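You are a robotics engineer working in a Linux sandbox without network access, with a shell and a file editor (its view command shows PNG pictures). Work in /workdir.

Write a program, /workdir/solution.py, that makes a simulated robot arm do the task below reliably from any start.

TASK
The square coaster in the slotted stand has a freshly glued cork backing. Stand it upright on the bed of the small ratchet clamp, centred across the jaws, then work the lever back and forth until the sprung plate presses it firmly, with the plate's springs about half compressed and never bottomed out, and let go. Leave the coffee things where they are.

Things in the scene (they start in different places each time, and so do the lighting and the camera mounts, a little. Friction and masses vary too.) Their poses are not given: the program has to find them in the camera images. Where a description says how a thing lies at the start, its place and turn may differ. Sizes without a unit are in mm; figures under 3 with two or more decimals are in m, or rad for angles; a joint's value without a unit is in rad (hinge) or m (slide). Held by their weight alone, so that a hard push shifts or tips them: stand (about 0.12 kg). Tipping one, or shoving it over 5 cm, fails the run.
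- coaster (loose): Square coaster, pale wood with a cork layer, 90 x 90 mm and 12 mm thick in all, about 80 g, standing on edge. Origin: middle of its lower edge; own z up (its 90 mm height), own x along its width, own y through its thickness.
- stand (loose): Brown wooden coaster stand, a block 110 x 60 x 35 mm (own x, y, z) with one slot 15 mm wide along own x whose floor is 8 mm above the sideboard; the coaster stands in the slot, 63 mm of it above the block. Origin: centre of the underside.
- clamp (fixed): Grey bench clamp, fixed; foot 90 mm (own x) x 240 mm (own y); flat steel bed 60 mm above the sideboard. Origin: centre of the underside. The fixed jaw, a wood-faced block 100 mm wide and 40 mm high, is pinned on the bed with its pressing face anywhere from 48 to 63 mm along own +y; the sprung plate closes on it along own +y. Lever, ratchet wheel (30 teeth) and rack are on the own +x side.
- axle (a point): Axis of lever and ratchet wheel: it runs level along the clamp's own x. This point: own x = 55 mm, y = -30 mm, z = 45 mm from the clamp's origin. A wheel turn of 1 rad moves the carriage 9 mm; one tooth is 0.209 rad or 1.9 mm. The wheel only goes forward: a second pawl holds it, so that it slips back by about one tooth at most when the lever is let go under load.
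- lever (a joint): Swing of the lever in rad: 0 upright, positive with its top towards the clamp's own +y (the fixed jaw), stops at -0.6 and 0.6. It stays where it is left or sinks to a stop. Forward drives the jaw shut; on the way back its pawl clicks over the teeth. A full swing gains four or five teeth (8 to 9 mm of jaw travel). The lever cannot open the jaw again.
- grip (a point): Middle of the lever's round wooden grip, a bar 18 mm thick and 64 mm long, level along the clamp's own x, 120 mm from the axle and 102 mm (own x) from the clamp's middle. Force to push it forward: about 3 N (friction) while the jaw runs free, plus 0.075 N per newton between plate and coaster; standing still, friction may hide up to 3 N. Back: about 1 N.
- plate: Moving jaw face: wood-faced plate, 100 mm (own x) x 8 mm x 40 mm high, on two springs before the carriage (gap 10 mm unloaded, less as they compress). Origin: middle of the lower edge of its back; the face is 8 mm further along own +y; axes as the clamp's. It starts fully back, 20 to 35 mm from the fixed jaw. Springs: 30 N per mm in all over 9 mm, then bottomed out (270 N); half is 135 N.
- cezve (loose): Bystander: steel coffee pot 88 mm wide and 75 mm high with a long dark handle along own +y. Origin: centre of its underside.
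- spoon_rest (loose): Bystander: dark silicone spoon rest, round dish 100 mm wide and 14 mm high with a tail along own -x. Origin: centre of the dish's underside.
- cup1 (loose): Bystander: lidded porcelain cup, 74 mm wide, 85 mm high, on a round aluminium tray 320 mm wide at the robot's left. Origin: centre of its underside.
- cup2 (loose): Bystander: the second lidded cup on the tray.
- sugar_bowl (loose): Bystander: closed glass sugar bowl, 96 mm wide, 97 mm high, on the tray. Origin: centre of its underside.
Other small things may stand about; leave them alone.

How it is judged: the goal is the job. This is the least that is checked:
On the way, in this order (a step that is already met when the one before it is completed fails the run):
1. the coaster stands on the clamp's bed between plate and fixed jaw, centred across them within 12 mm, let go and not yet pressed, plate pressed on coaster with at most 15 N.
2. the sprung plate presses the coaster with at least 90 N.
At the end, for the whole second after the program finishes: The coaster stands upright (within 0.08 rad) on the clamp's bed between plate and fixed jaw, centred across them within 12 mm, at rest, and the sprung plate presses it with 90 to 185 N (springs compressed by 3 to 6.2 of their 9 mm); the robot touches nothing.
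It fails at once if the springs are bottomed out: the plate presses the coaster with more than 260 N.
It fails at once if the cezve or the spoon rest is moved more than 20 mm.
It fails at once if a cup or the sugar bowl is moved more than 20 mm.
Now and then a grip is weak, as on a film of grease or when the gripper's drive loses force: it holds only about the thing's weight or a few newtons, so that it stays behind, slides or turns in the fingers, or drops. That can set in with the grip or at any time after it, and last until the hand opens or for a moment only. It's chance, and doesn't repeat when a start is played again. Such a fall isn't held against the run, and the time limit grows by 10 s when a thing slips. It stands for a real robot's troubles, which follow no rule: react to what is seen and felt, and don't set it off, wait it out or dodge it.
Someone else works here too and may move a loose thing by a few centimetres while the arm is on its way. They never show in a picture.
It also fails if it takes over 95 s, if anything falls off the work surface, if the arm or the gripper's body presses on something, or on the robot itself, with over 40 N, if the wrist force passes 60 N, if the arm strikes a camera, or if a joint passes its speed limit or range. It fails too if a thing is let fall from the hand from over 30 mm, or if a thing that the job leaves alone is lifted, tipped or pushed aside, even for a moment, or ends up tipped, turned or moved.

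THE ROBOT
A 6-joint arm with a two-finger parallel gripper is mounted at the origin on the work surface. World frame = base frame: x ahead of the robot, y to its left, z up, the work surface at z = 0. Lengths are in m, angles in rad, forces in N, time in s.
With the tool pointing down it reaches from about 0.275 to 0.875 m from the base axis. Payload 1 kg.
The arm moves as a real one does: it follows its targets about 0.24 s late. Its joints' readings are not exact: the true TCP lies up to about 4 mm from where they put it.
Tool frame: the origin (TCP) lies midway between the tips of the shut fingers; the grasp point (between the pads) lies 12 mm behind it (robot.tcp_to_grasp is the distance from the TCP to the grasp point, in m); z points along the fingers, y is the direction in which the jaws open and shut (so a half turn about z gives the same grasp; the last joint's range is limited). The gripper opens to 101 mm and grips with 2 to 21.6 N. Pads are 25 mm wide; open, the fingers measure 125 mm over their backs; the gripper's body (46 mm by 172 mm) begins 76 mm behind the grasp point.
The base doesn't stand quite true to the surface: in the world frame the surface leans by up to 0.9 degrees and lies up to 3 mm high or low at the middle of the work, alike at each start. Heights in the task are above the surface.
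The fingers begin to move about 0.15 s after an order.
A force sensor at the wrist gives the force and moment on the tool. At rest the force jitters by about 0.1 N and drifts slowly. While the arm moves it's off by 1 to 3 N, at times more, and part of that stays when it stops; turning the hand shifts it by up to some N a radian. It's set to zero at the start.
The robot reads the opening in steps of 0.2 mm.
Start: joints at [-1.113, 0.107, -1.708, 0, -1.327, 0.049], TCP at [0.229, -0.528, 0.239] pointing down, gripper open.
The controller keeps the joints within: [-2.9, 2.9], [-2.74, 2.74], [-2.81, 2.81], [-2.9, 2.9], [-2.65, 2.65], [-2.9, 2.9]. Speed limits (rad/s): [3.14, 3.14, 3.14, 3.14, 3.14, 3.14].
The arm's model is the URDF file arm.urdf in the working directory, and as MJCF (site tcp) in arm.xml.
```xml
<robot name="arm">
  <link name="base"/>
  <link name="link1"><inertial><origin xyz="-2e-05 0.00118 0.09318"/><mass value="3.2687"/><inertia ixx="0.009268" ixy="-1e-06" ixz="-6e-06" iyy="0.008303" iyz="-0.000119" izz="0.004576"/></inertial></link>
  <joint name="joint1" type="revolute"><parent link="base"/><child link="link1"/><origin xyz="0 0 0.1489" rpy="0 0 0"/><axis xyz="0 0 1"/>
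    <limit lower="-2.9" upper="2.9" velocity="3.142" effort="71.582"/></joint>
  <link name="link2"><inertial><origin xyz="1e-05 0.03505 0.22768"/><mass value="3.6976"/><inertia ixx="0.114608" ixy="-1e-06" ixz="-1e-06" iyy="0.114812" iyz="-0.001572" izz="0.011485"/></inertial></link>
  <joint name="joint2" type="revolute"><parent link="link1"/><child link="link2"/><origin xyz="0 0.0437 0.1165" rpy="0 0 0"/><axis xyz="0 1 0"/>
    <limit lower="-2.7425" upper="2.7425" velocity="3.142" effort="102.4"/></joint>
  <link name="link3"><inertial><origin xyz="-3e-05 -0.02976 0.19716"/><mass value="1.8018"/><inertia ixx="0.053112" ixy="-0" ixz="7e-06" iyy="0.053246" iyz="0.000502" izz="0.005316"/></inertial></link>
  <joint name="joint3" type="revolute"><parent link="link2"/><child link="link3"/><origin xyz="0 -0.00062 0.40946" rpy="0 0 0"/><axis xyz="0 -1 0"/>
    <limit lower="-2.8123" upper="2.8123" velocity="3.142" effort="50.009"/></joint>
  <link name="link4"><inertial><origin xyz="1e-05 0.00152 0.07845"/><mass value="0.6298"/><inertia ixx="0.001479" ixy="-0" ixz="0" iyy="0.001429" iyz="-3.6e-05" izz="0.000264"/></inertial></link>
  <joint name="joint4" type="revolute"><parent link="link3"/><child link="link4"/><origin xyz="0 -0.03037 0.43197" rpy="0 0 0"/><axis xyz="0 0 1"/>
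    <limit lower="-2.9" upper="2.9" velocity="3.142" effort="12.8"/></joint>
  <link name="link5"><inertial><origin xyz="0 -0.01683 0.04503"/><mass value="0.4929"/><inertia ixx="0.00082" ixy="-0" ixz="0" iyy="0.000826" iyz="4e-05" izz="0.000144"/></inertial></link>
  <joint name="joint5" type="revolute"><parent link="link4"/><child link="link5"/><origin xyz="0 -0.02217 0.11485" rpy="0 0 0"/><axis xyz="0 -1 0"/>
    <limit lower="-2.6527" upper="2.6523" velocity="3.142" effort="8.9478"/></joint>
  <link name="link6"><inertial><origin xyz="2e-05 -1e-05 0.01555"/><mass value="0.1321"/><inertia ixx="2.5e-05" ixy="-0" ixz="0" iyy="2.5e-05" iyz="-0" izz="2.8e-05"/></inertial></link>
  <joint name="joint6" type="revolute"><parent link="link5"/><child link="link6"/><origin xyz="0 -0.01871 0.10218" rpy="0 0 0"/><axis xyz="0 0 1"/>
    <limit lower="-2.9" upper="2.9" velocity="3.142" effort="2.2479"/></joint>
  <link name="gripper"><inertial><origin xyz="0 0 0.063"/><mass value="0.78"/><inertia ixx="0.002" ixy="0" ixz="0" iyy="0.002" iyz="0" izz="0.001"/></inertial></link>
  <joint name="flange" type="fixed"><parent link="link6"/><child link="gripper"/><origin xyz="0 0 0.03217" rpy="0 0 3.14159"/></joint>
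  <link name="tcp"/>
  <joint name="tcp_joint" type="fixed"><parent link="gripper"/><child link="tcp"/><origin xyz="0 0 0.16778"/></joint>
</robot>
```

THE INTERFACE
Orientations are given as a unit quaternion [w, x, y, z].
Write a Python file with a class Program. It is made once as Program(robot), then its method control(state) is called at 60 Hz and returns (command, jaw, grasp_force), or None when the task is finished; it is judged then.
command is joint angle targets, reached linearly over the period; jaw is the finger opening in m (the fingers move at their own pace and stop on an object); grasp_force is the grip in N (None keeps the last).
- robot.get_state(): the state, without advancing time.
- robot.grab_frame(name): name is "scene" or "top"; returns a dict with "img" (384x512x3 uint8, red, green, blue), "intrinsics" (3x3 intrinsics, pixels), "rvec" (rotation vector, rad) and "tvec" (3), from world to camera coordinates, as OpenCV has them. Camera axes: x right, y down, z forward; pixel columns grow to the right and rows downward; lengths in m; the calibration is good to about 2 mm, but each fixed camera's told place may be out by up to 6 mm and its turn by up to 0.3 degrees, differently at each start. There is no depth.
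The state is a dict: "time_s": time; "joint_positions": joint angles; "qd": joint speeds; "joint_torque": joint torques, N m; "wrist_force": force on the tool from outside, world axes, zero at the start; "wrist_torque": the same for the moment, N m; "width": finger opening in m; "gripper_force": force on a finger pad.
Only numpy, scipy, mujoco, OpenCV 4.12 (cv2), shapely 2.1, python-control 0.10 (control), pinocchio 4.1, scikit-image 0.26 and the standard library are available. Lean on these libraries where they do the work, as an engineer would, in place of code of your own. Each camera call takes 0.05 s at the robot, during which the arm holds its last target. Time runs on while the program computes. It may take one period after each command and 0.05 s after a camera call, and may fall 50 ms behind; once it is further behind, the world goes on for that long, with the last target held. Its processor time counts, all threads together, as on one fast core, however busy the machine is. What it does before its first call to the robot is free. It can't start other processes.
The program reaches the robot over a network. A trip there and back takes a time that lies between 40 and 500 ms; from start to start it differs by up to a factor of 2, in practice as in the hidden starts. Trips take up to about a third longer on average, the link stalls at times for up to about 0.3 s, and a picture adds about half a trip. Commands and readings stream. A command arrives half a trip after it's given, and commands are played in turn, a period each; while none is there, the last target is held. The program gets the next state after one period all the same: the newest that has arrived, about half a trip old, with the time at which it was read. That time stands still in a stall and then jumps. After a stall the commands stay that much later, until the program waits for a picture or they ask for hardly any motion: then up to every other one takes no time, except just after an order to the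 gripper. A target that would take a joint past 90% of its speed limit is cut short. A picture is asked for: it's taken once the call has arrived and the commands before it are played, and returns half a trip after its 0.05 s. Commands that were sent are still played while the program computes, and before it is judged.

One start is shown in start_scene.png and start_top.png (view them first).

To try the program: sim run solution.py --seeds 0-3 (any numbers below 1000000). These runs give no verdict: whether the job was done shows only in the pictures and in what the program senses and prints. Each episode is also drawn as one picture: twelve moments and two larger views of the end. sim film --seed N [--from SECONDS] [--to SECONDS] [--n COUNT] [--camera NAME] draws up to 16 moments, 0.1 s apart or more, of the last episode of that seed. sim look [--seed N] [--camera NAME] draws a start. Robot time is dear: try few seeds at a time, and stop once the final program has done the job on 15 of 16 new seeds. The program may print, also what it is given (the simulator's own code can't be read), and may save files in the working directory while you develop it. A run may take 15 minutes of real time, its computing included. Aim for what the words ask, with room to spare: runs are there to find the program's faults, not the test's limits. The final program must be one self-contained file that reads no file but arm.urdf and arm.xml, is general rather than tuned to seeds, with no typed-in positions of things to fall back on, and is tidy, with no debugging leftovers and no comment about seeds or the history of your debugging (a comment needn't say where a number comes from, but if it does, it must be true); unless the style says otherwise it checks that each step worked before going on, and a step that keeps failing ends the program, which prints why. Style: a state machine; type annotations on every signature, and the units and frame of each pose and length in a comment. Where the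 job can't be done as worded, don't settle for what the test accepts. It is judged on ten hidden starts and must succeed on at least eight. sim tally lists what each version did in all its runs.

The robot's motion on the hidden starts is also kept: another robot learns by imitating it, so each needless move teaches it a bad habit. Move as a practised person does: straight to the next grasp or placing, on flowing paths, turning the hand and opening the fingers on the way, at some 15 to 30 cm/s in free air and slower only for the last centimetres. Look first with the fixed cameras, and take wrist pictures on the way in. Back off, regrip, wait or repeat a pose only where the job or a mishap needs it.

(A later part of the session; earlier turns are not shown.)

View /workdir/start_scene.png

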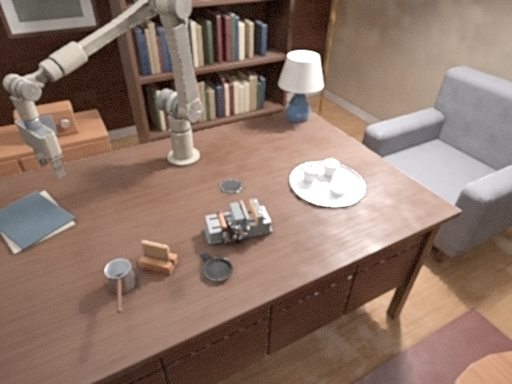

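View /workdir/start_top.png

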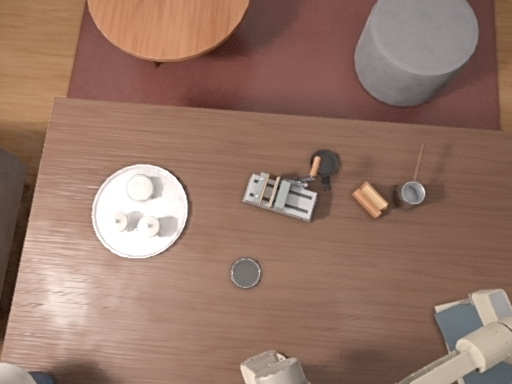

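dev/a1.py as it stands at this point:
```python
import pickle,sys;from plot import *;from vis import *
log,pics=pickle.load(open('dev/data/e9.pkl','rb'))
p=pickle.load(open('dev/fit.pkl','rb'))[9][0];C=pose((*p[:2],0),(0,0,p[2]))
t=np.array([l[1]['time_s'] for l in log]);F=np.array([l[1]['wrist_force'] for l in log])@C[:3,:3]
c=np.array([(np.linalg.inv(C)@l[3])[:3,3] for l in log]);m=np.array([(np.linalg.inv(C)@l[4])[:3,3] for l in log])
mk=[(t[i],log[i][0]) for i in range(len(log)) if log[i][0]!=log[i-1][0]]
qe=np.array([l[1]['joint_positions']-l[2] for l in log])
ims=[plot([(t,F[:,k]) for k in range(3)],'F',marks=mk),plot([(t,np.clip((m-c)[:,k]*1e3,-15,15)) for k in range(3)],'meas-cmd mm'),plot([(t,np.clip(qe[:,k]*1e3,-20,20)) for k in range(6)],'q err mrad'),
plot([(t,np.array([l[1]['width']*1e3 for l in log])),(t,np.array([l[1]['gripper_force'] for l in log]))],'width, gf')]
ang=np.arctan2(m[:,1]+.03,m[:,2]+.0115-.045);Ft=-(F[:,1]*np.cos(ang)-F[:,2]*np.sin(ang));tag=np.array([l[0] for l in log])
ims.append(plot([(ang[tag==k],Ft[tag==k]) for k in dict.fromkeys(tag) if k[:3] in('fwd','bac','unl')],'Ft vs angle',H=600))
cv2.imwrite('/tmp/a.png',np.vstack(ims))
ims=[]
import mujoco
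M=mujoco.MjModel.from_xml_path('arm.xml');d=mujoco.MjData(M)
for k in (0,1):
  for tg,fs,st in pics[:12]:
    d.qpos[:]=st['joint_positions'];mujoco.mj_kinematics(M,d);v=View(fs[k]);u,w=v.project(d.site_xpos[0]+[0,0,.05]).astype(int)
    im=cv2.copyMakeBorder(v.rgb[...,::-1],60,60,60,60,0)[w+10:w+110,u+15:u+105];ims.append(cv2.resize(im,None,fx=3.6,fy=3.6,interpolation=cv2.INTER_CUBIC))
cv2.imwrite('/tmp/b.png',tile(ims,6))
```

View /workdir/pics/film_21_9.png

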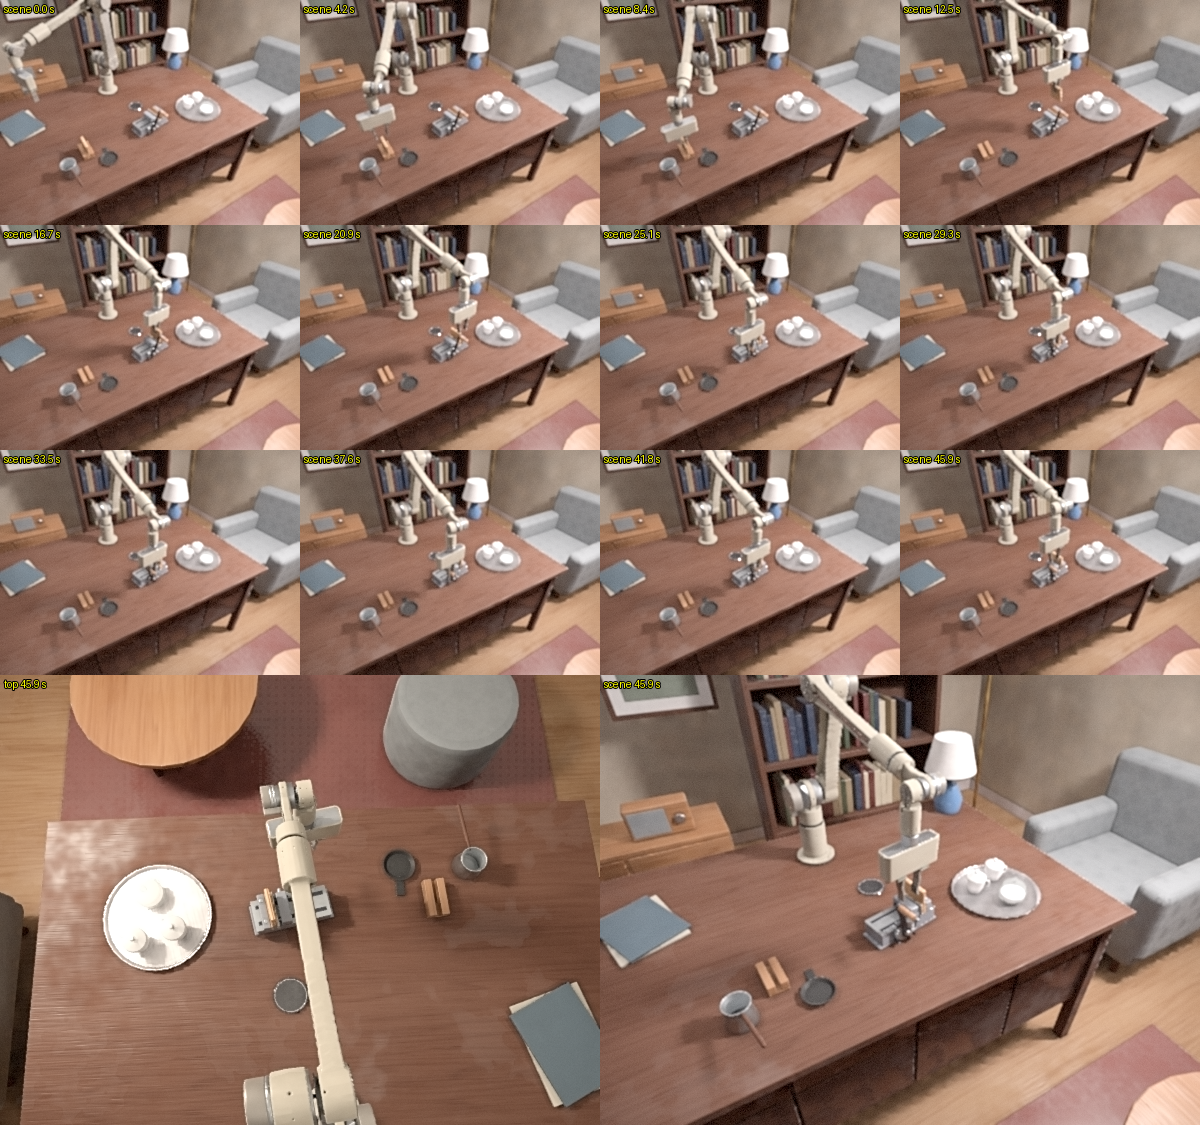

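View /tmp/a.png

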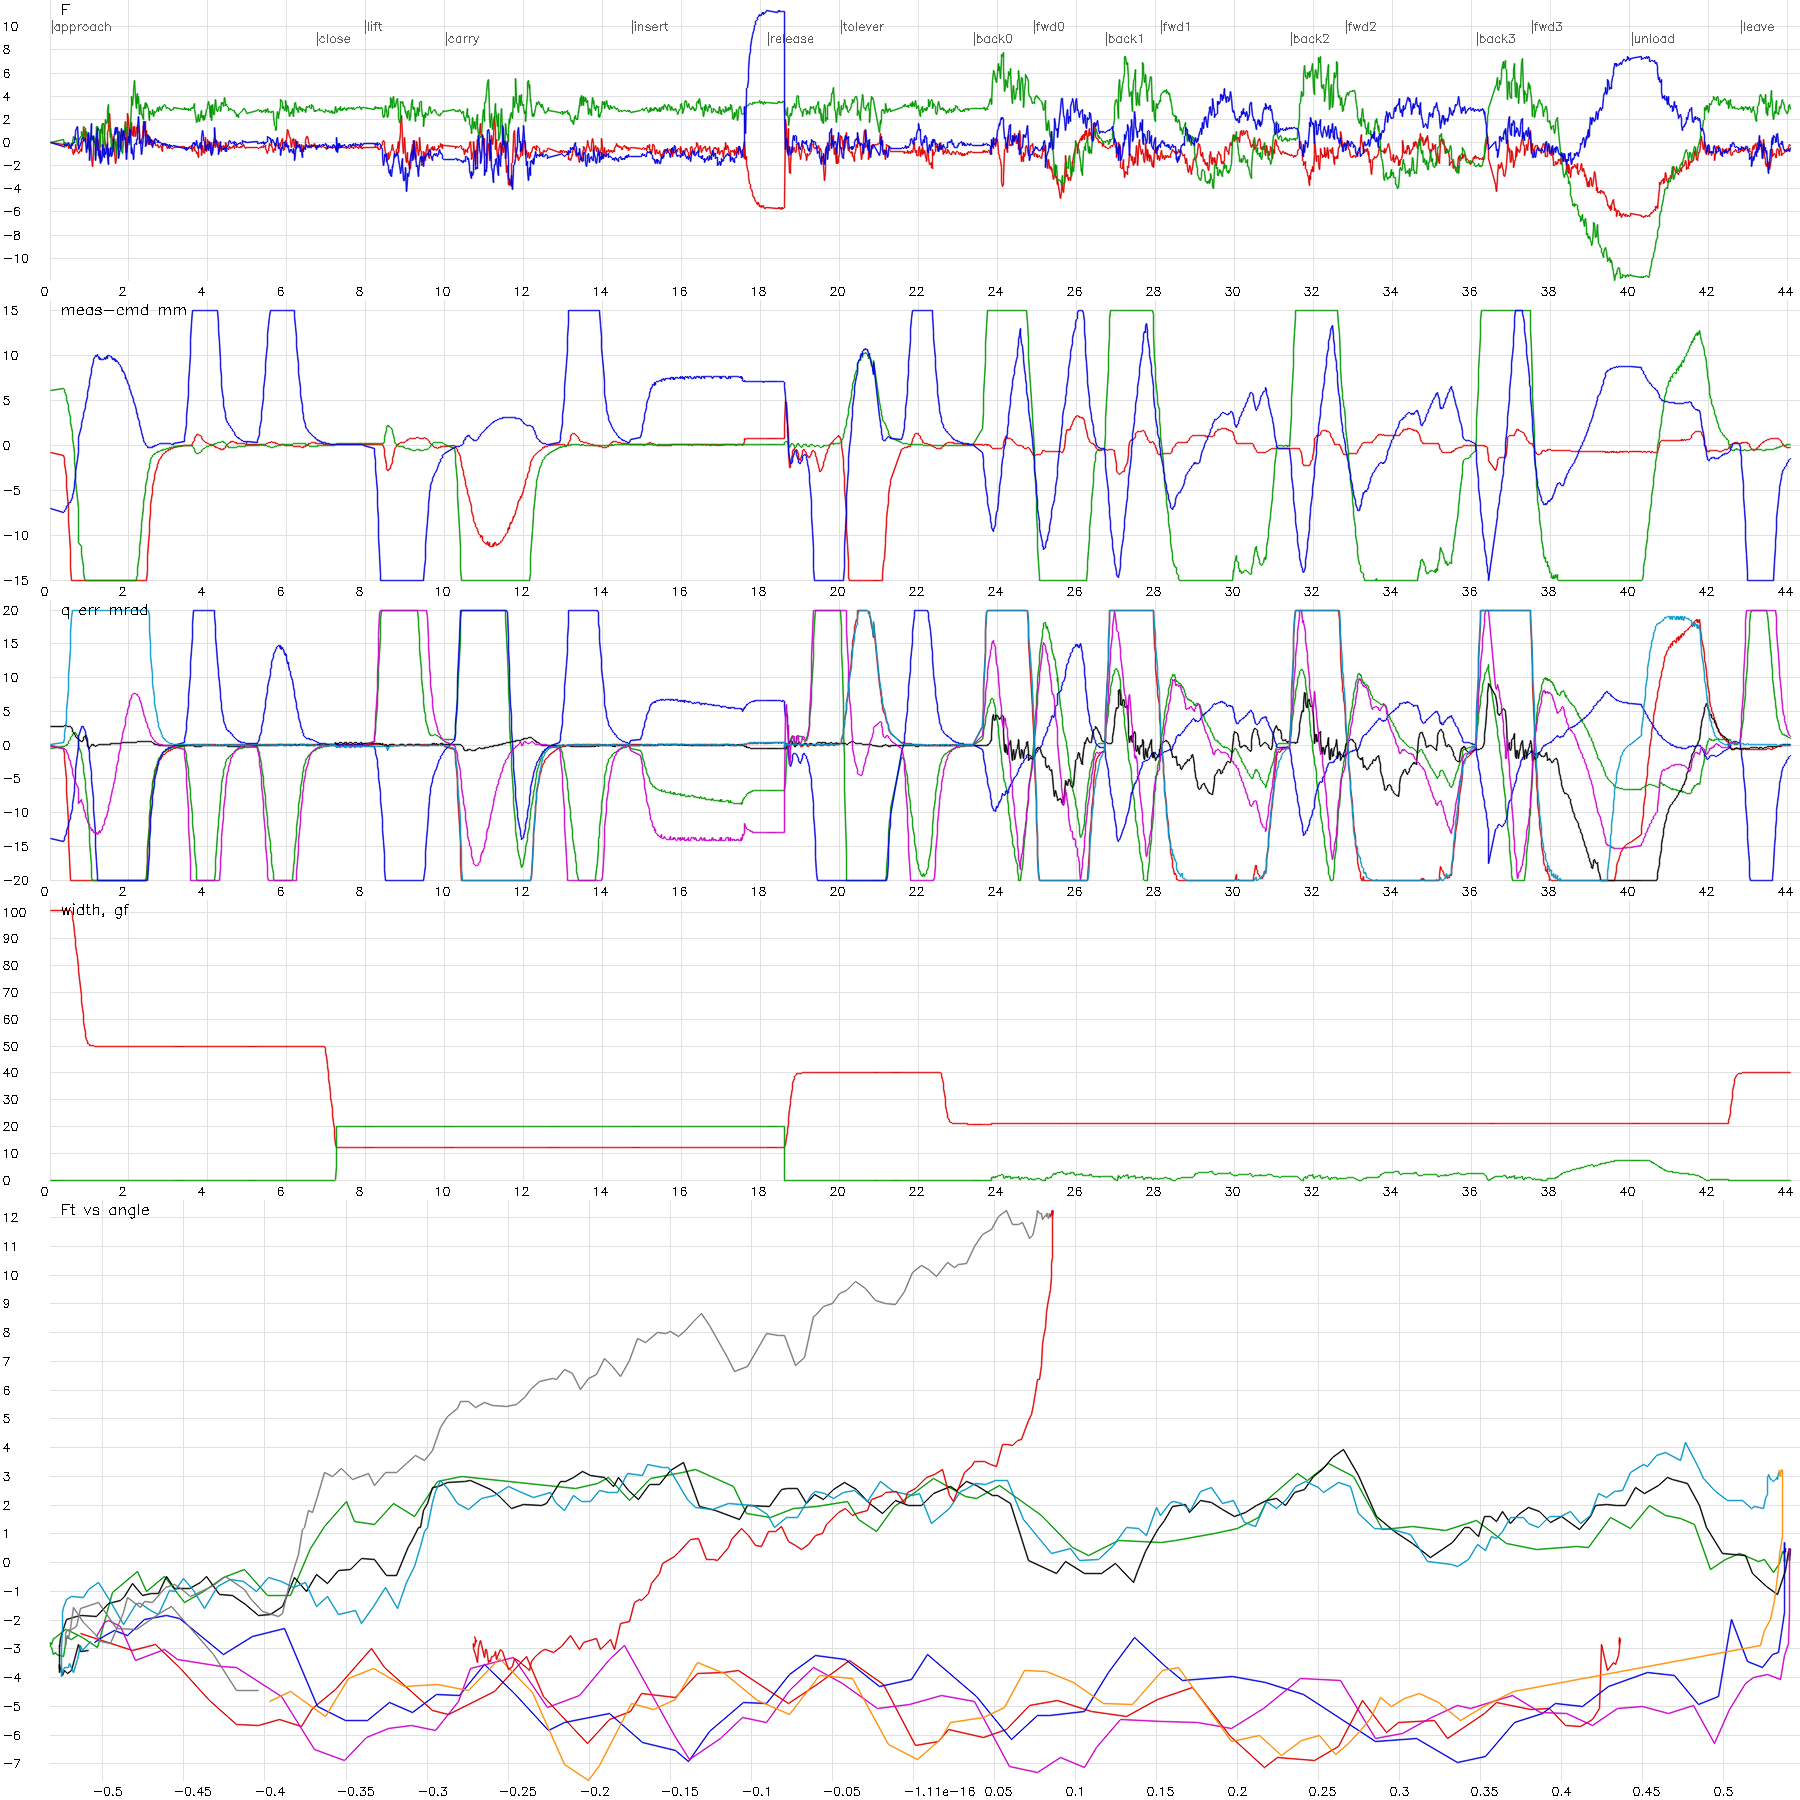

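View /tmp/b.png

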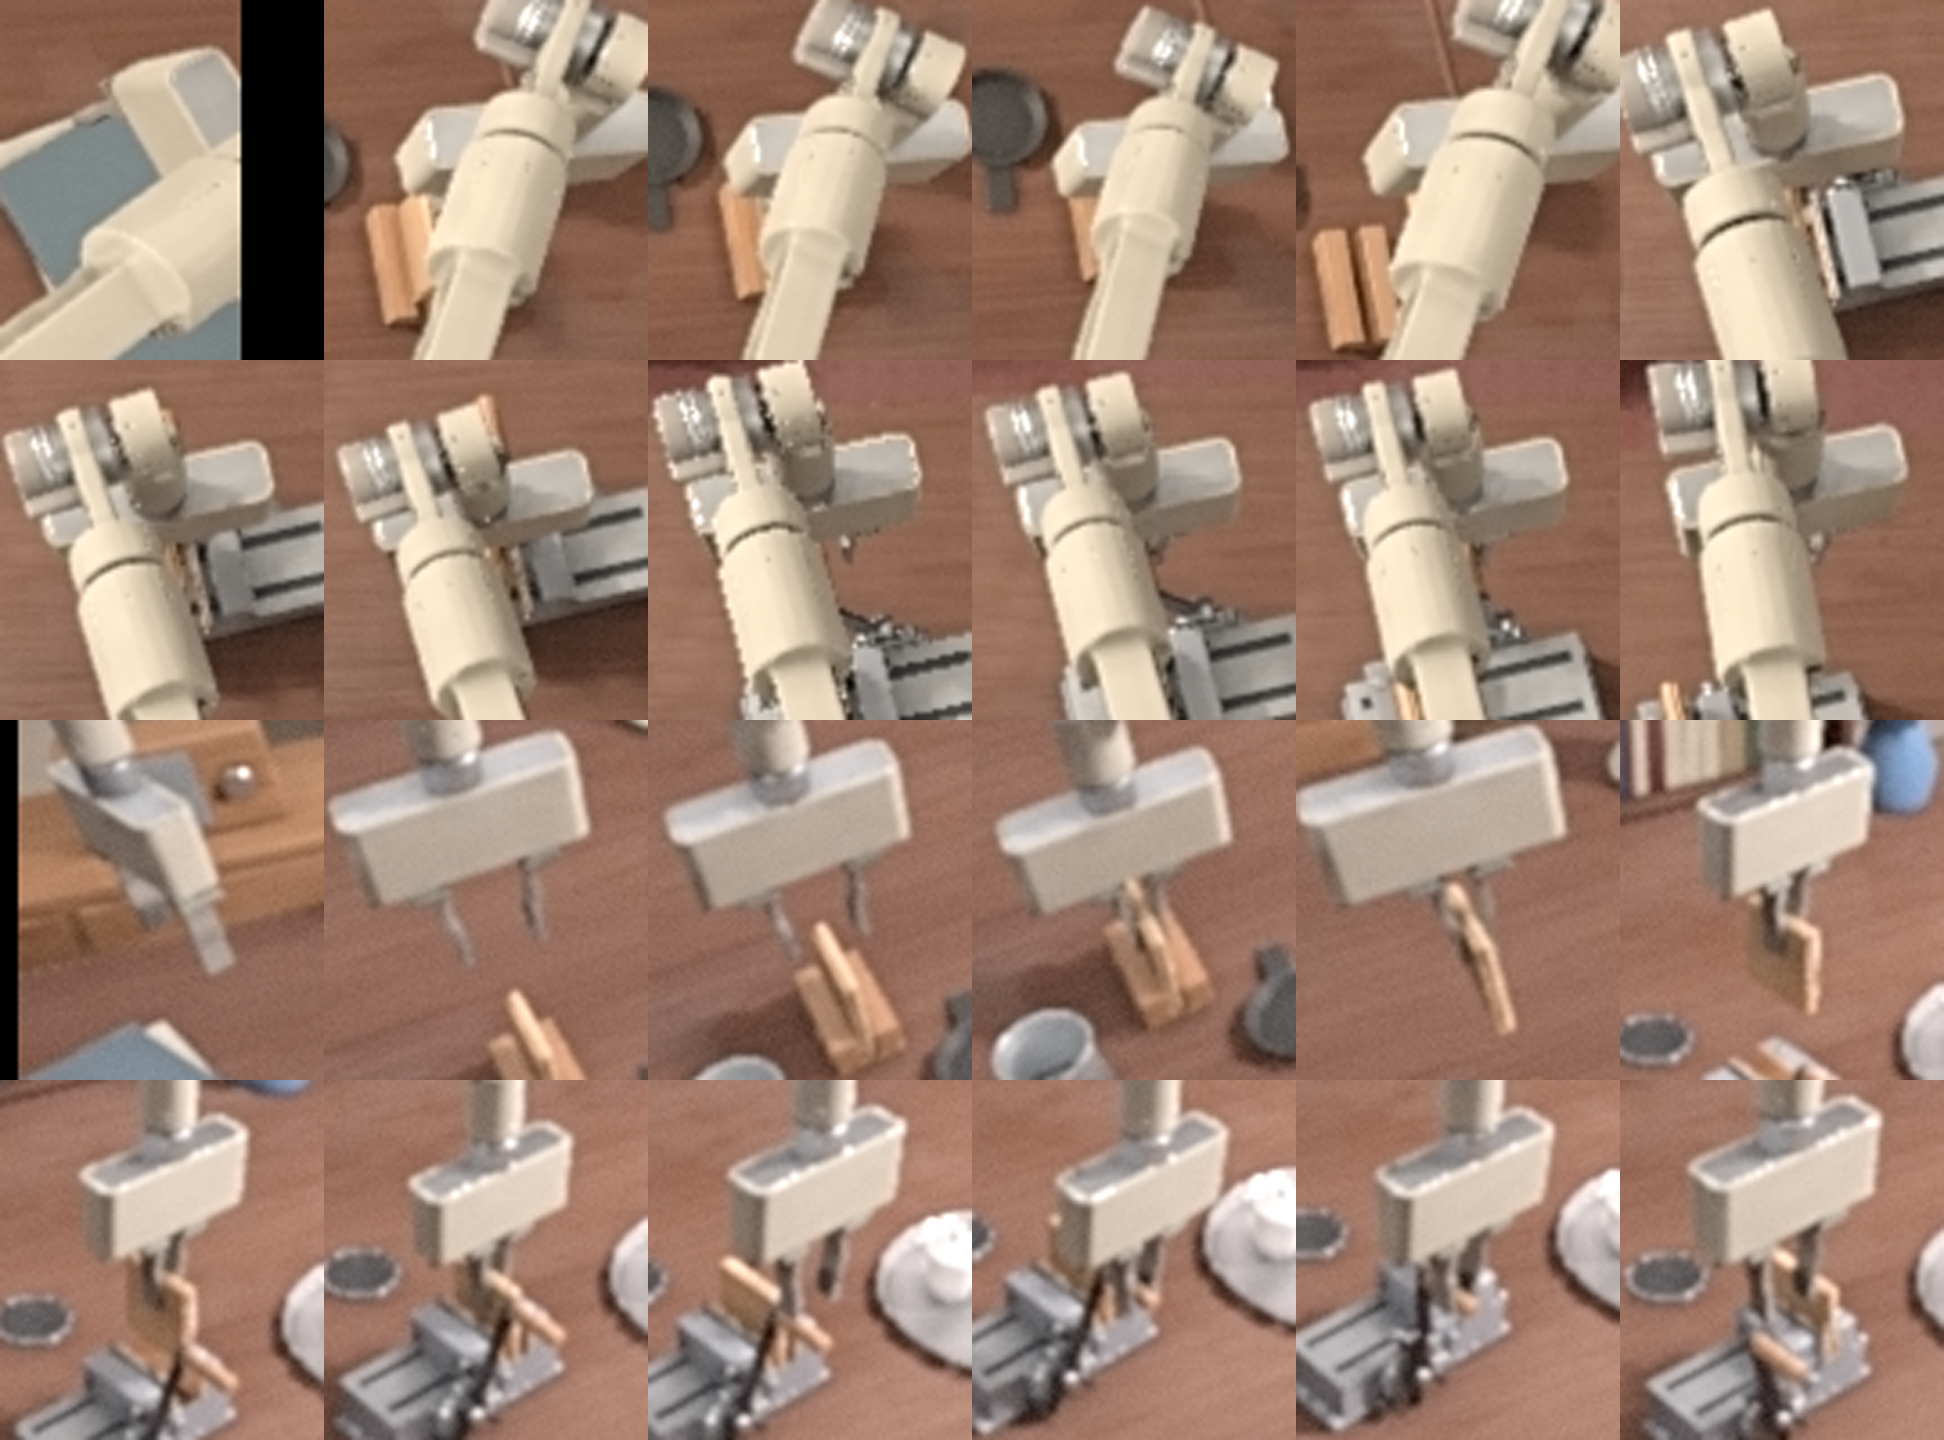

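```bash
cd /workdir; cat > dev/a2.py <<'E'
exec(open('dev/a1.py').read().split("cv2.imwrite")[0])
gf=np.array([l[1]['gripper_force'] for l in log]);rad=np.hypot(m[:,1]+.03,m[:,2]+.0115-.045)
ks=[k for k in dict.fromkeys(tag) if k[:3] in('fwd','unl')]
F0=F[np.argmax(tag=='back0')]
G_=F-F0;Ft=-(G_[:,1]*np.cos(ang)-G_[:,2]*np.sin(ang));Fr=-(G_[:,1]*np.sin(ang)+G_[:,2]*np.cos(ang))
s=t>23
ims=[plot([(ang[tag==k],2*gf[tag==k]) for k in ks],'2 gf',H=450),plot([(ang[tag==k],Ft[tag==k]) for k in ks],'Ft',H=450),plot([(ang[tag==k],Fr[tag==k]) for k in ks],'Fr',H=250),
plot([(t[s],2*gf[s]),(t[s],-G_[s,1]),(t[s],(rad[s]-.12)*1e3),(t[s],qe[s,3]*100)],'2gf, -Fy, radius err, q4',H=400)]
s=(t>17)&(t<20)
ims+=[plot([(t[s],F[s,2]),(t[s],(m[s,2]-.115)*1e3),(t[s],(c[s,2]-.115)*1e3)],H=300)]
cv2.imwrite('/tmp/a.png',np.vstack(ims))
print(np.unique(np.round(np.diff(t),3),return_counts=True))
i=np.flatnonzero(tag=='carry')
for k in i[::6]: print(round(t[k],3),c[k].round(4),m[k].round(4))
E
python dev/a2.py
```

View /tmp/a.png

```text
(array([0.   , 0.008, 0.017, 0.025, 0.058, 0.067, 0.075, 0.15 , 0.175,
       0.267, 0.275, 0.342]), array([  25,  361, 1715,  356,    1,    1,    1,    1,    1,    4,    6,
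          1]))
9.992 [-0.0551 -0.4286  0.26  ] [-0.0552 -0.4285  0.259 ]
10.333 [-0.0544 -0.423   0.26  ] [-0.0551 -0.4286  0.2599]
10.433 [-0.0529 -0.4098  0.26  ] [-0.0552 -0.4286  0.26  ]
10.533 [-0.0506 -0.3899  0.26  ] [-0.055  -0.4268  0.2608]
10.633 [-0.0476 -0.3644  0.26  ] [-0.0538 -0.4189  0.261 ]
10.733 [-0.0441 -0.3341  0.26  ] [-0.0524 -0.4051  0.2605]
10.833 [-0.0401 -0.3001  0.26  ] [-0.0496 -0.3852  0.2606]
10.942 [-0.0358 -0.2634  0.26  ] [-0.0459 -0.358   0.2613]
11.033 [-0.0314 -0.2248  0.26  ] [-0.0423 -0.3307  0.2617]
11.133 [-0.0268 -0.1855  0.26  ] [-0.038  -0.2975  0.2622]
11.233 [-0.0222 -0.1463  0.26  ] [-0.0335 -0.2615  0.2626]
11.333 [-0.0178 -0.1083  0.26  ] [-0.0289 -0.2238  0.2628]
11.433 [-0.0136 -0.0723  0.26  ] [-0.0243 -0.1853  0.263 ]
11.533 [-0.0098 -0.0395  0.26  ] [-0.0199 -0.1469  0.2631]
11.633 [-0.0064 -0.0107  0.26  ] [-0.0157 -0.1097  0.2631]
11.742 [-0.0037  0.0131  0.26  ] [-0.0116 -0.0718  0.263 ]
11.842 [-0.0016  0.0308  0.26  ] [-0.0083 -0.04    0.263 ]
11.933 [-0.0003  0.0416  0.26  ] [-0.0061 -0.0144  0.2628]
12.033 [0.     0.0445 0.26  ] [-0.0043  0.0089  0.2623]
12.133 [0.     0.0445 0.26  ] [-0.0028  0.0261  0.2622]
12.242 [0.     0.0445 0.26  ] [-0.0013  0.0366  0.2618]
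12.333 [0.     0.0445 0.26  ] [-0.0009  0.0405  0.2609]
12.442 [0.     0.0445 0.26  ] [-0.0005  0.0424  0.2603]
12.533 [0.     0.0445 0.26  ] [-2.000e-04  4.320e-02  2.602e-01]
12.633 [0.     0.0445 0.2599] [-1.00e-04  4.36e-02  2.60e-01]
12.992 [0.     0.0445 0.2567] [0.     0.0444 0.26  ]
13.1 [0.     0.0445 0.2495] [0.     0.0444 0.26  ]
13.192 [0.     0.0445 0.2394] [0.0009 0.0446 0.2595]
13.3 [0.     0.0445 0.2273] [0.0012 0.0446 0.2555]
13.392 [0.     0.0445 0.2143] [0.0007 0.0446 0.2478]
13.492 [0.     0.0445 0.2016] [0.0003 0.0446 0.2375]
13.592 [0.     0.0445 0.19  ] [2.00e-04 4.45e-02 2.26e-01]
13.692 [0.     0.0445 0.1807] [1.000e-04 4.450e-02 2.137e-01]
13.792 [0.     0.0445 0.1747] [-0.      0.0445  0.2017]
13.9 [0.     0.0445 0.173 ] [-1.000e-04  4.450e-02  1.902e-01]
13.992 [0.     0.0445 0.173 ] [-0.0002  0.0445  0.1826]
14.092 [0.     0.0445 0.173 ] [-0.0003  0.0445  0.1774]
14.192 [0.     0.0445 0.173 ] [1.000e-04 4.450e-02 1.754e-01]
14.3 [0.     0.0445 0.173 ] [0.0004 0.0445 0.1745]
14.392 [0.     0.0445 0.173 ] [0.0003 0.0446 0.1739]
14.492 [0.     0.0445 0.173 ] [0.0002 0.0446 0.1736]
14.592 [0.     0.0445 0.173 ] [0.0002 0.0446 0.1734]
```

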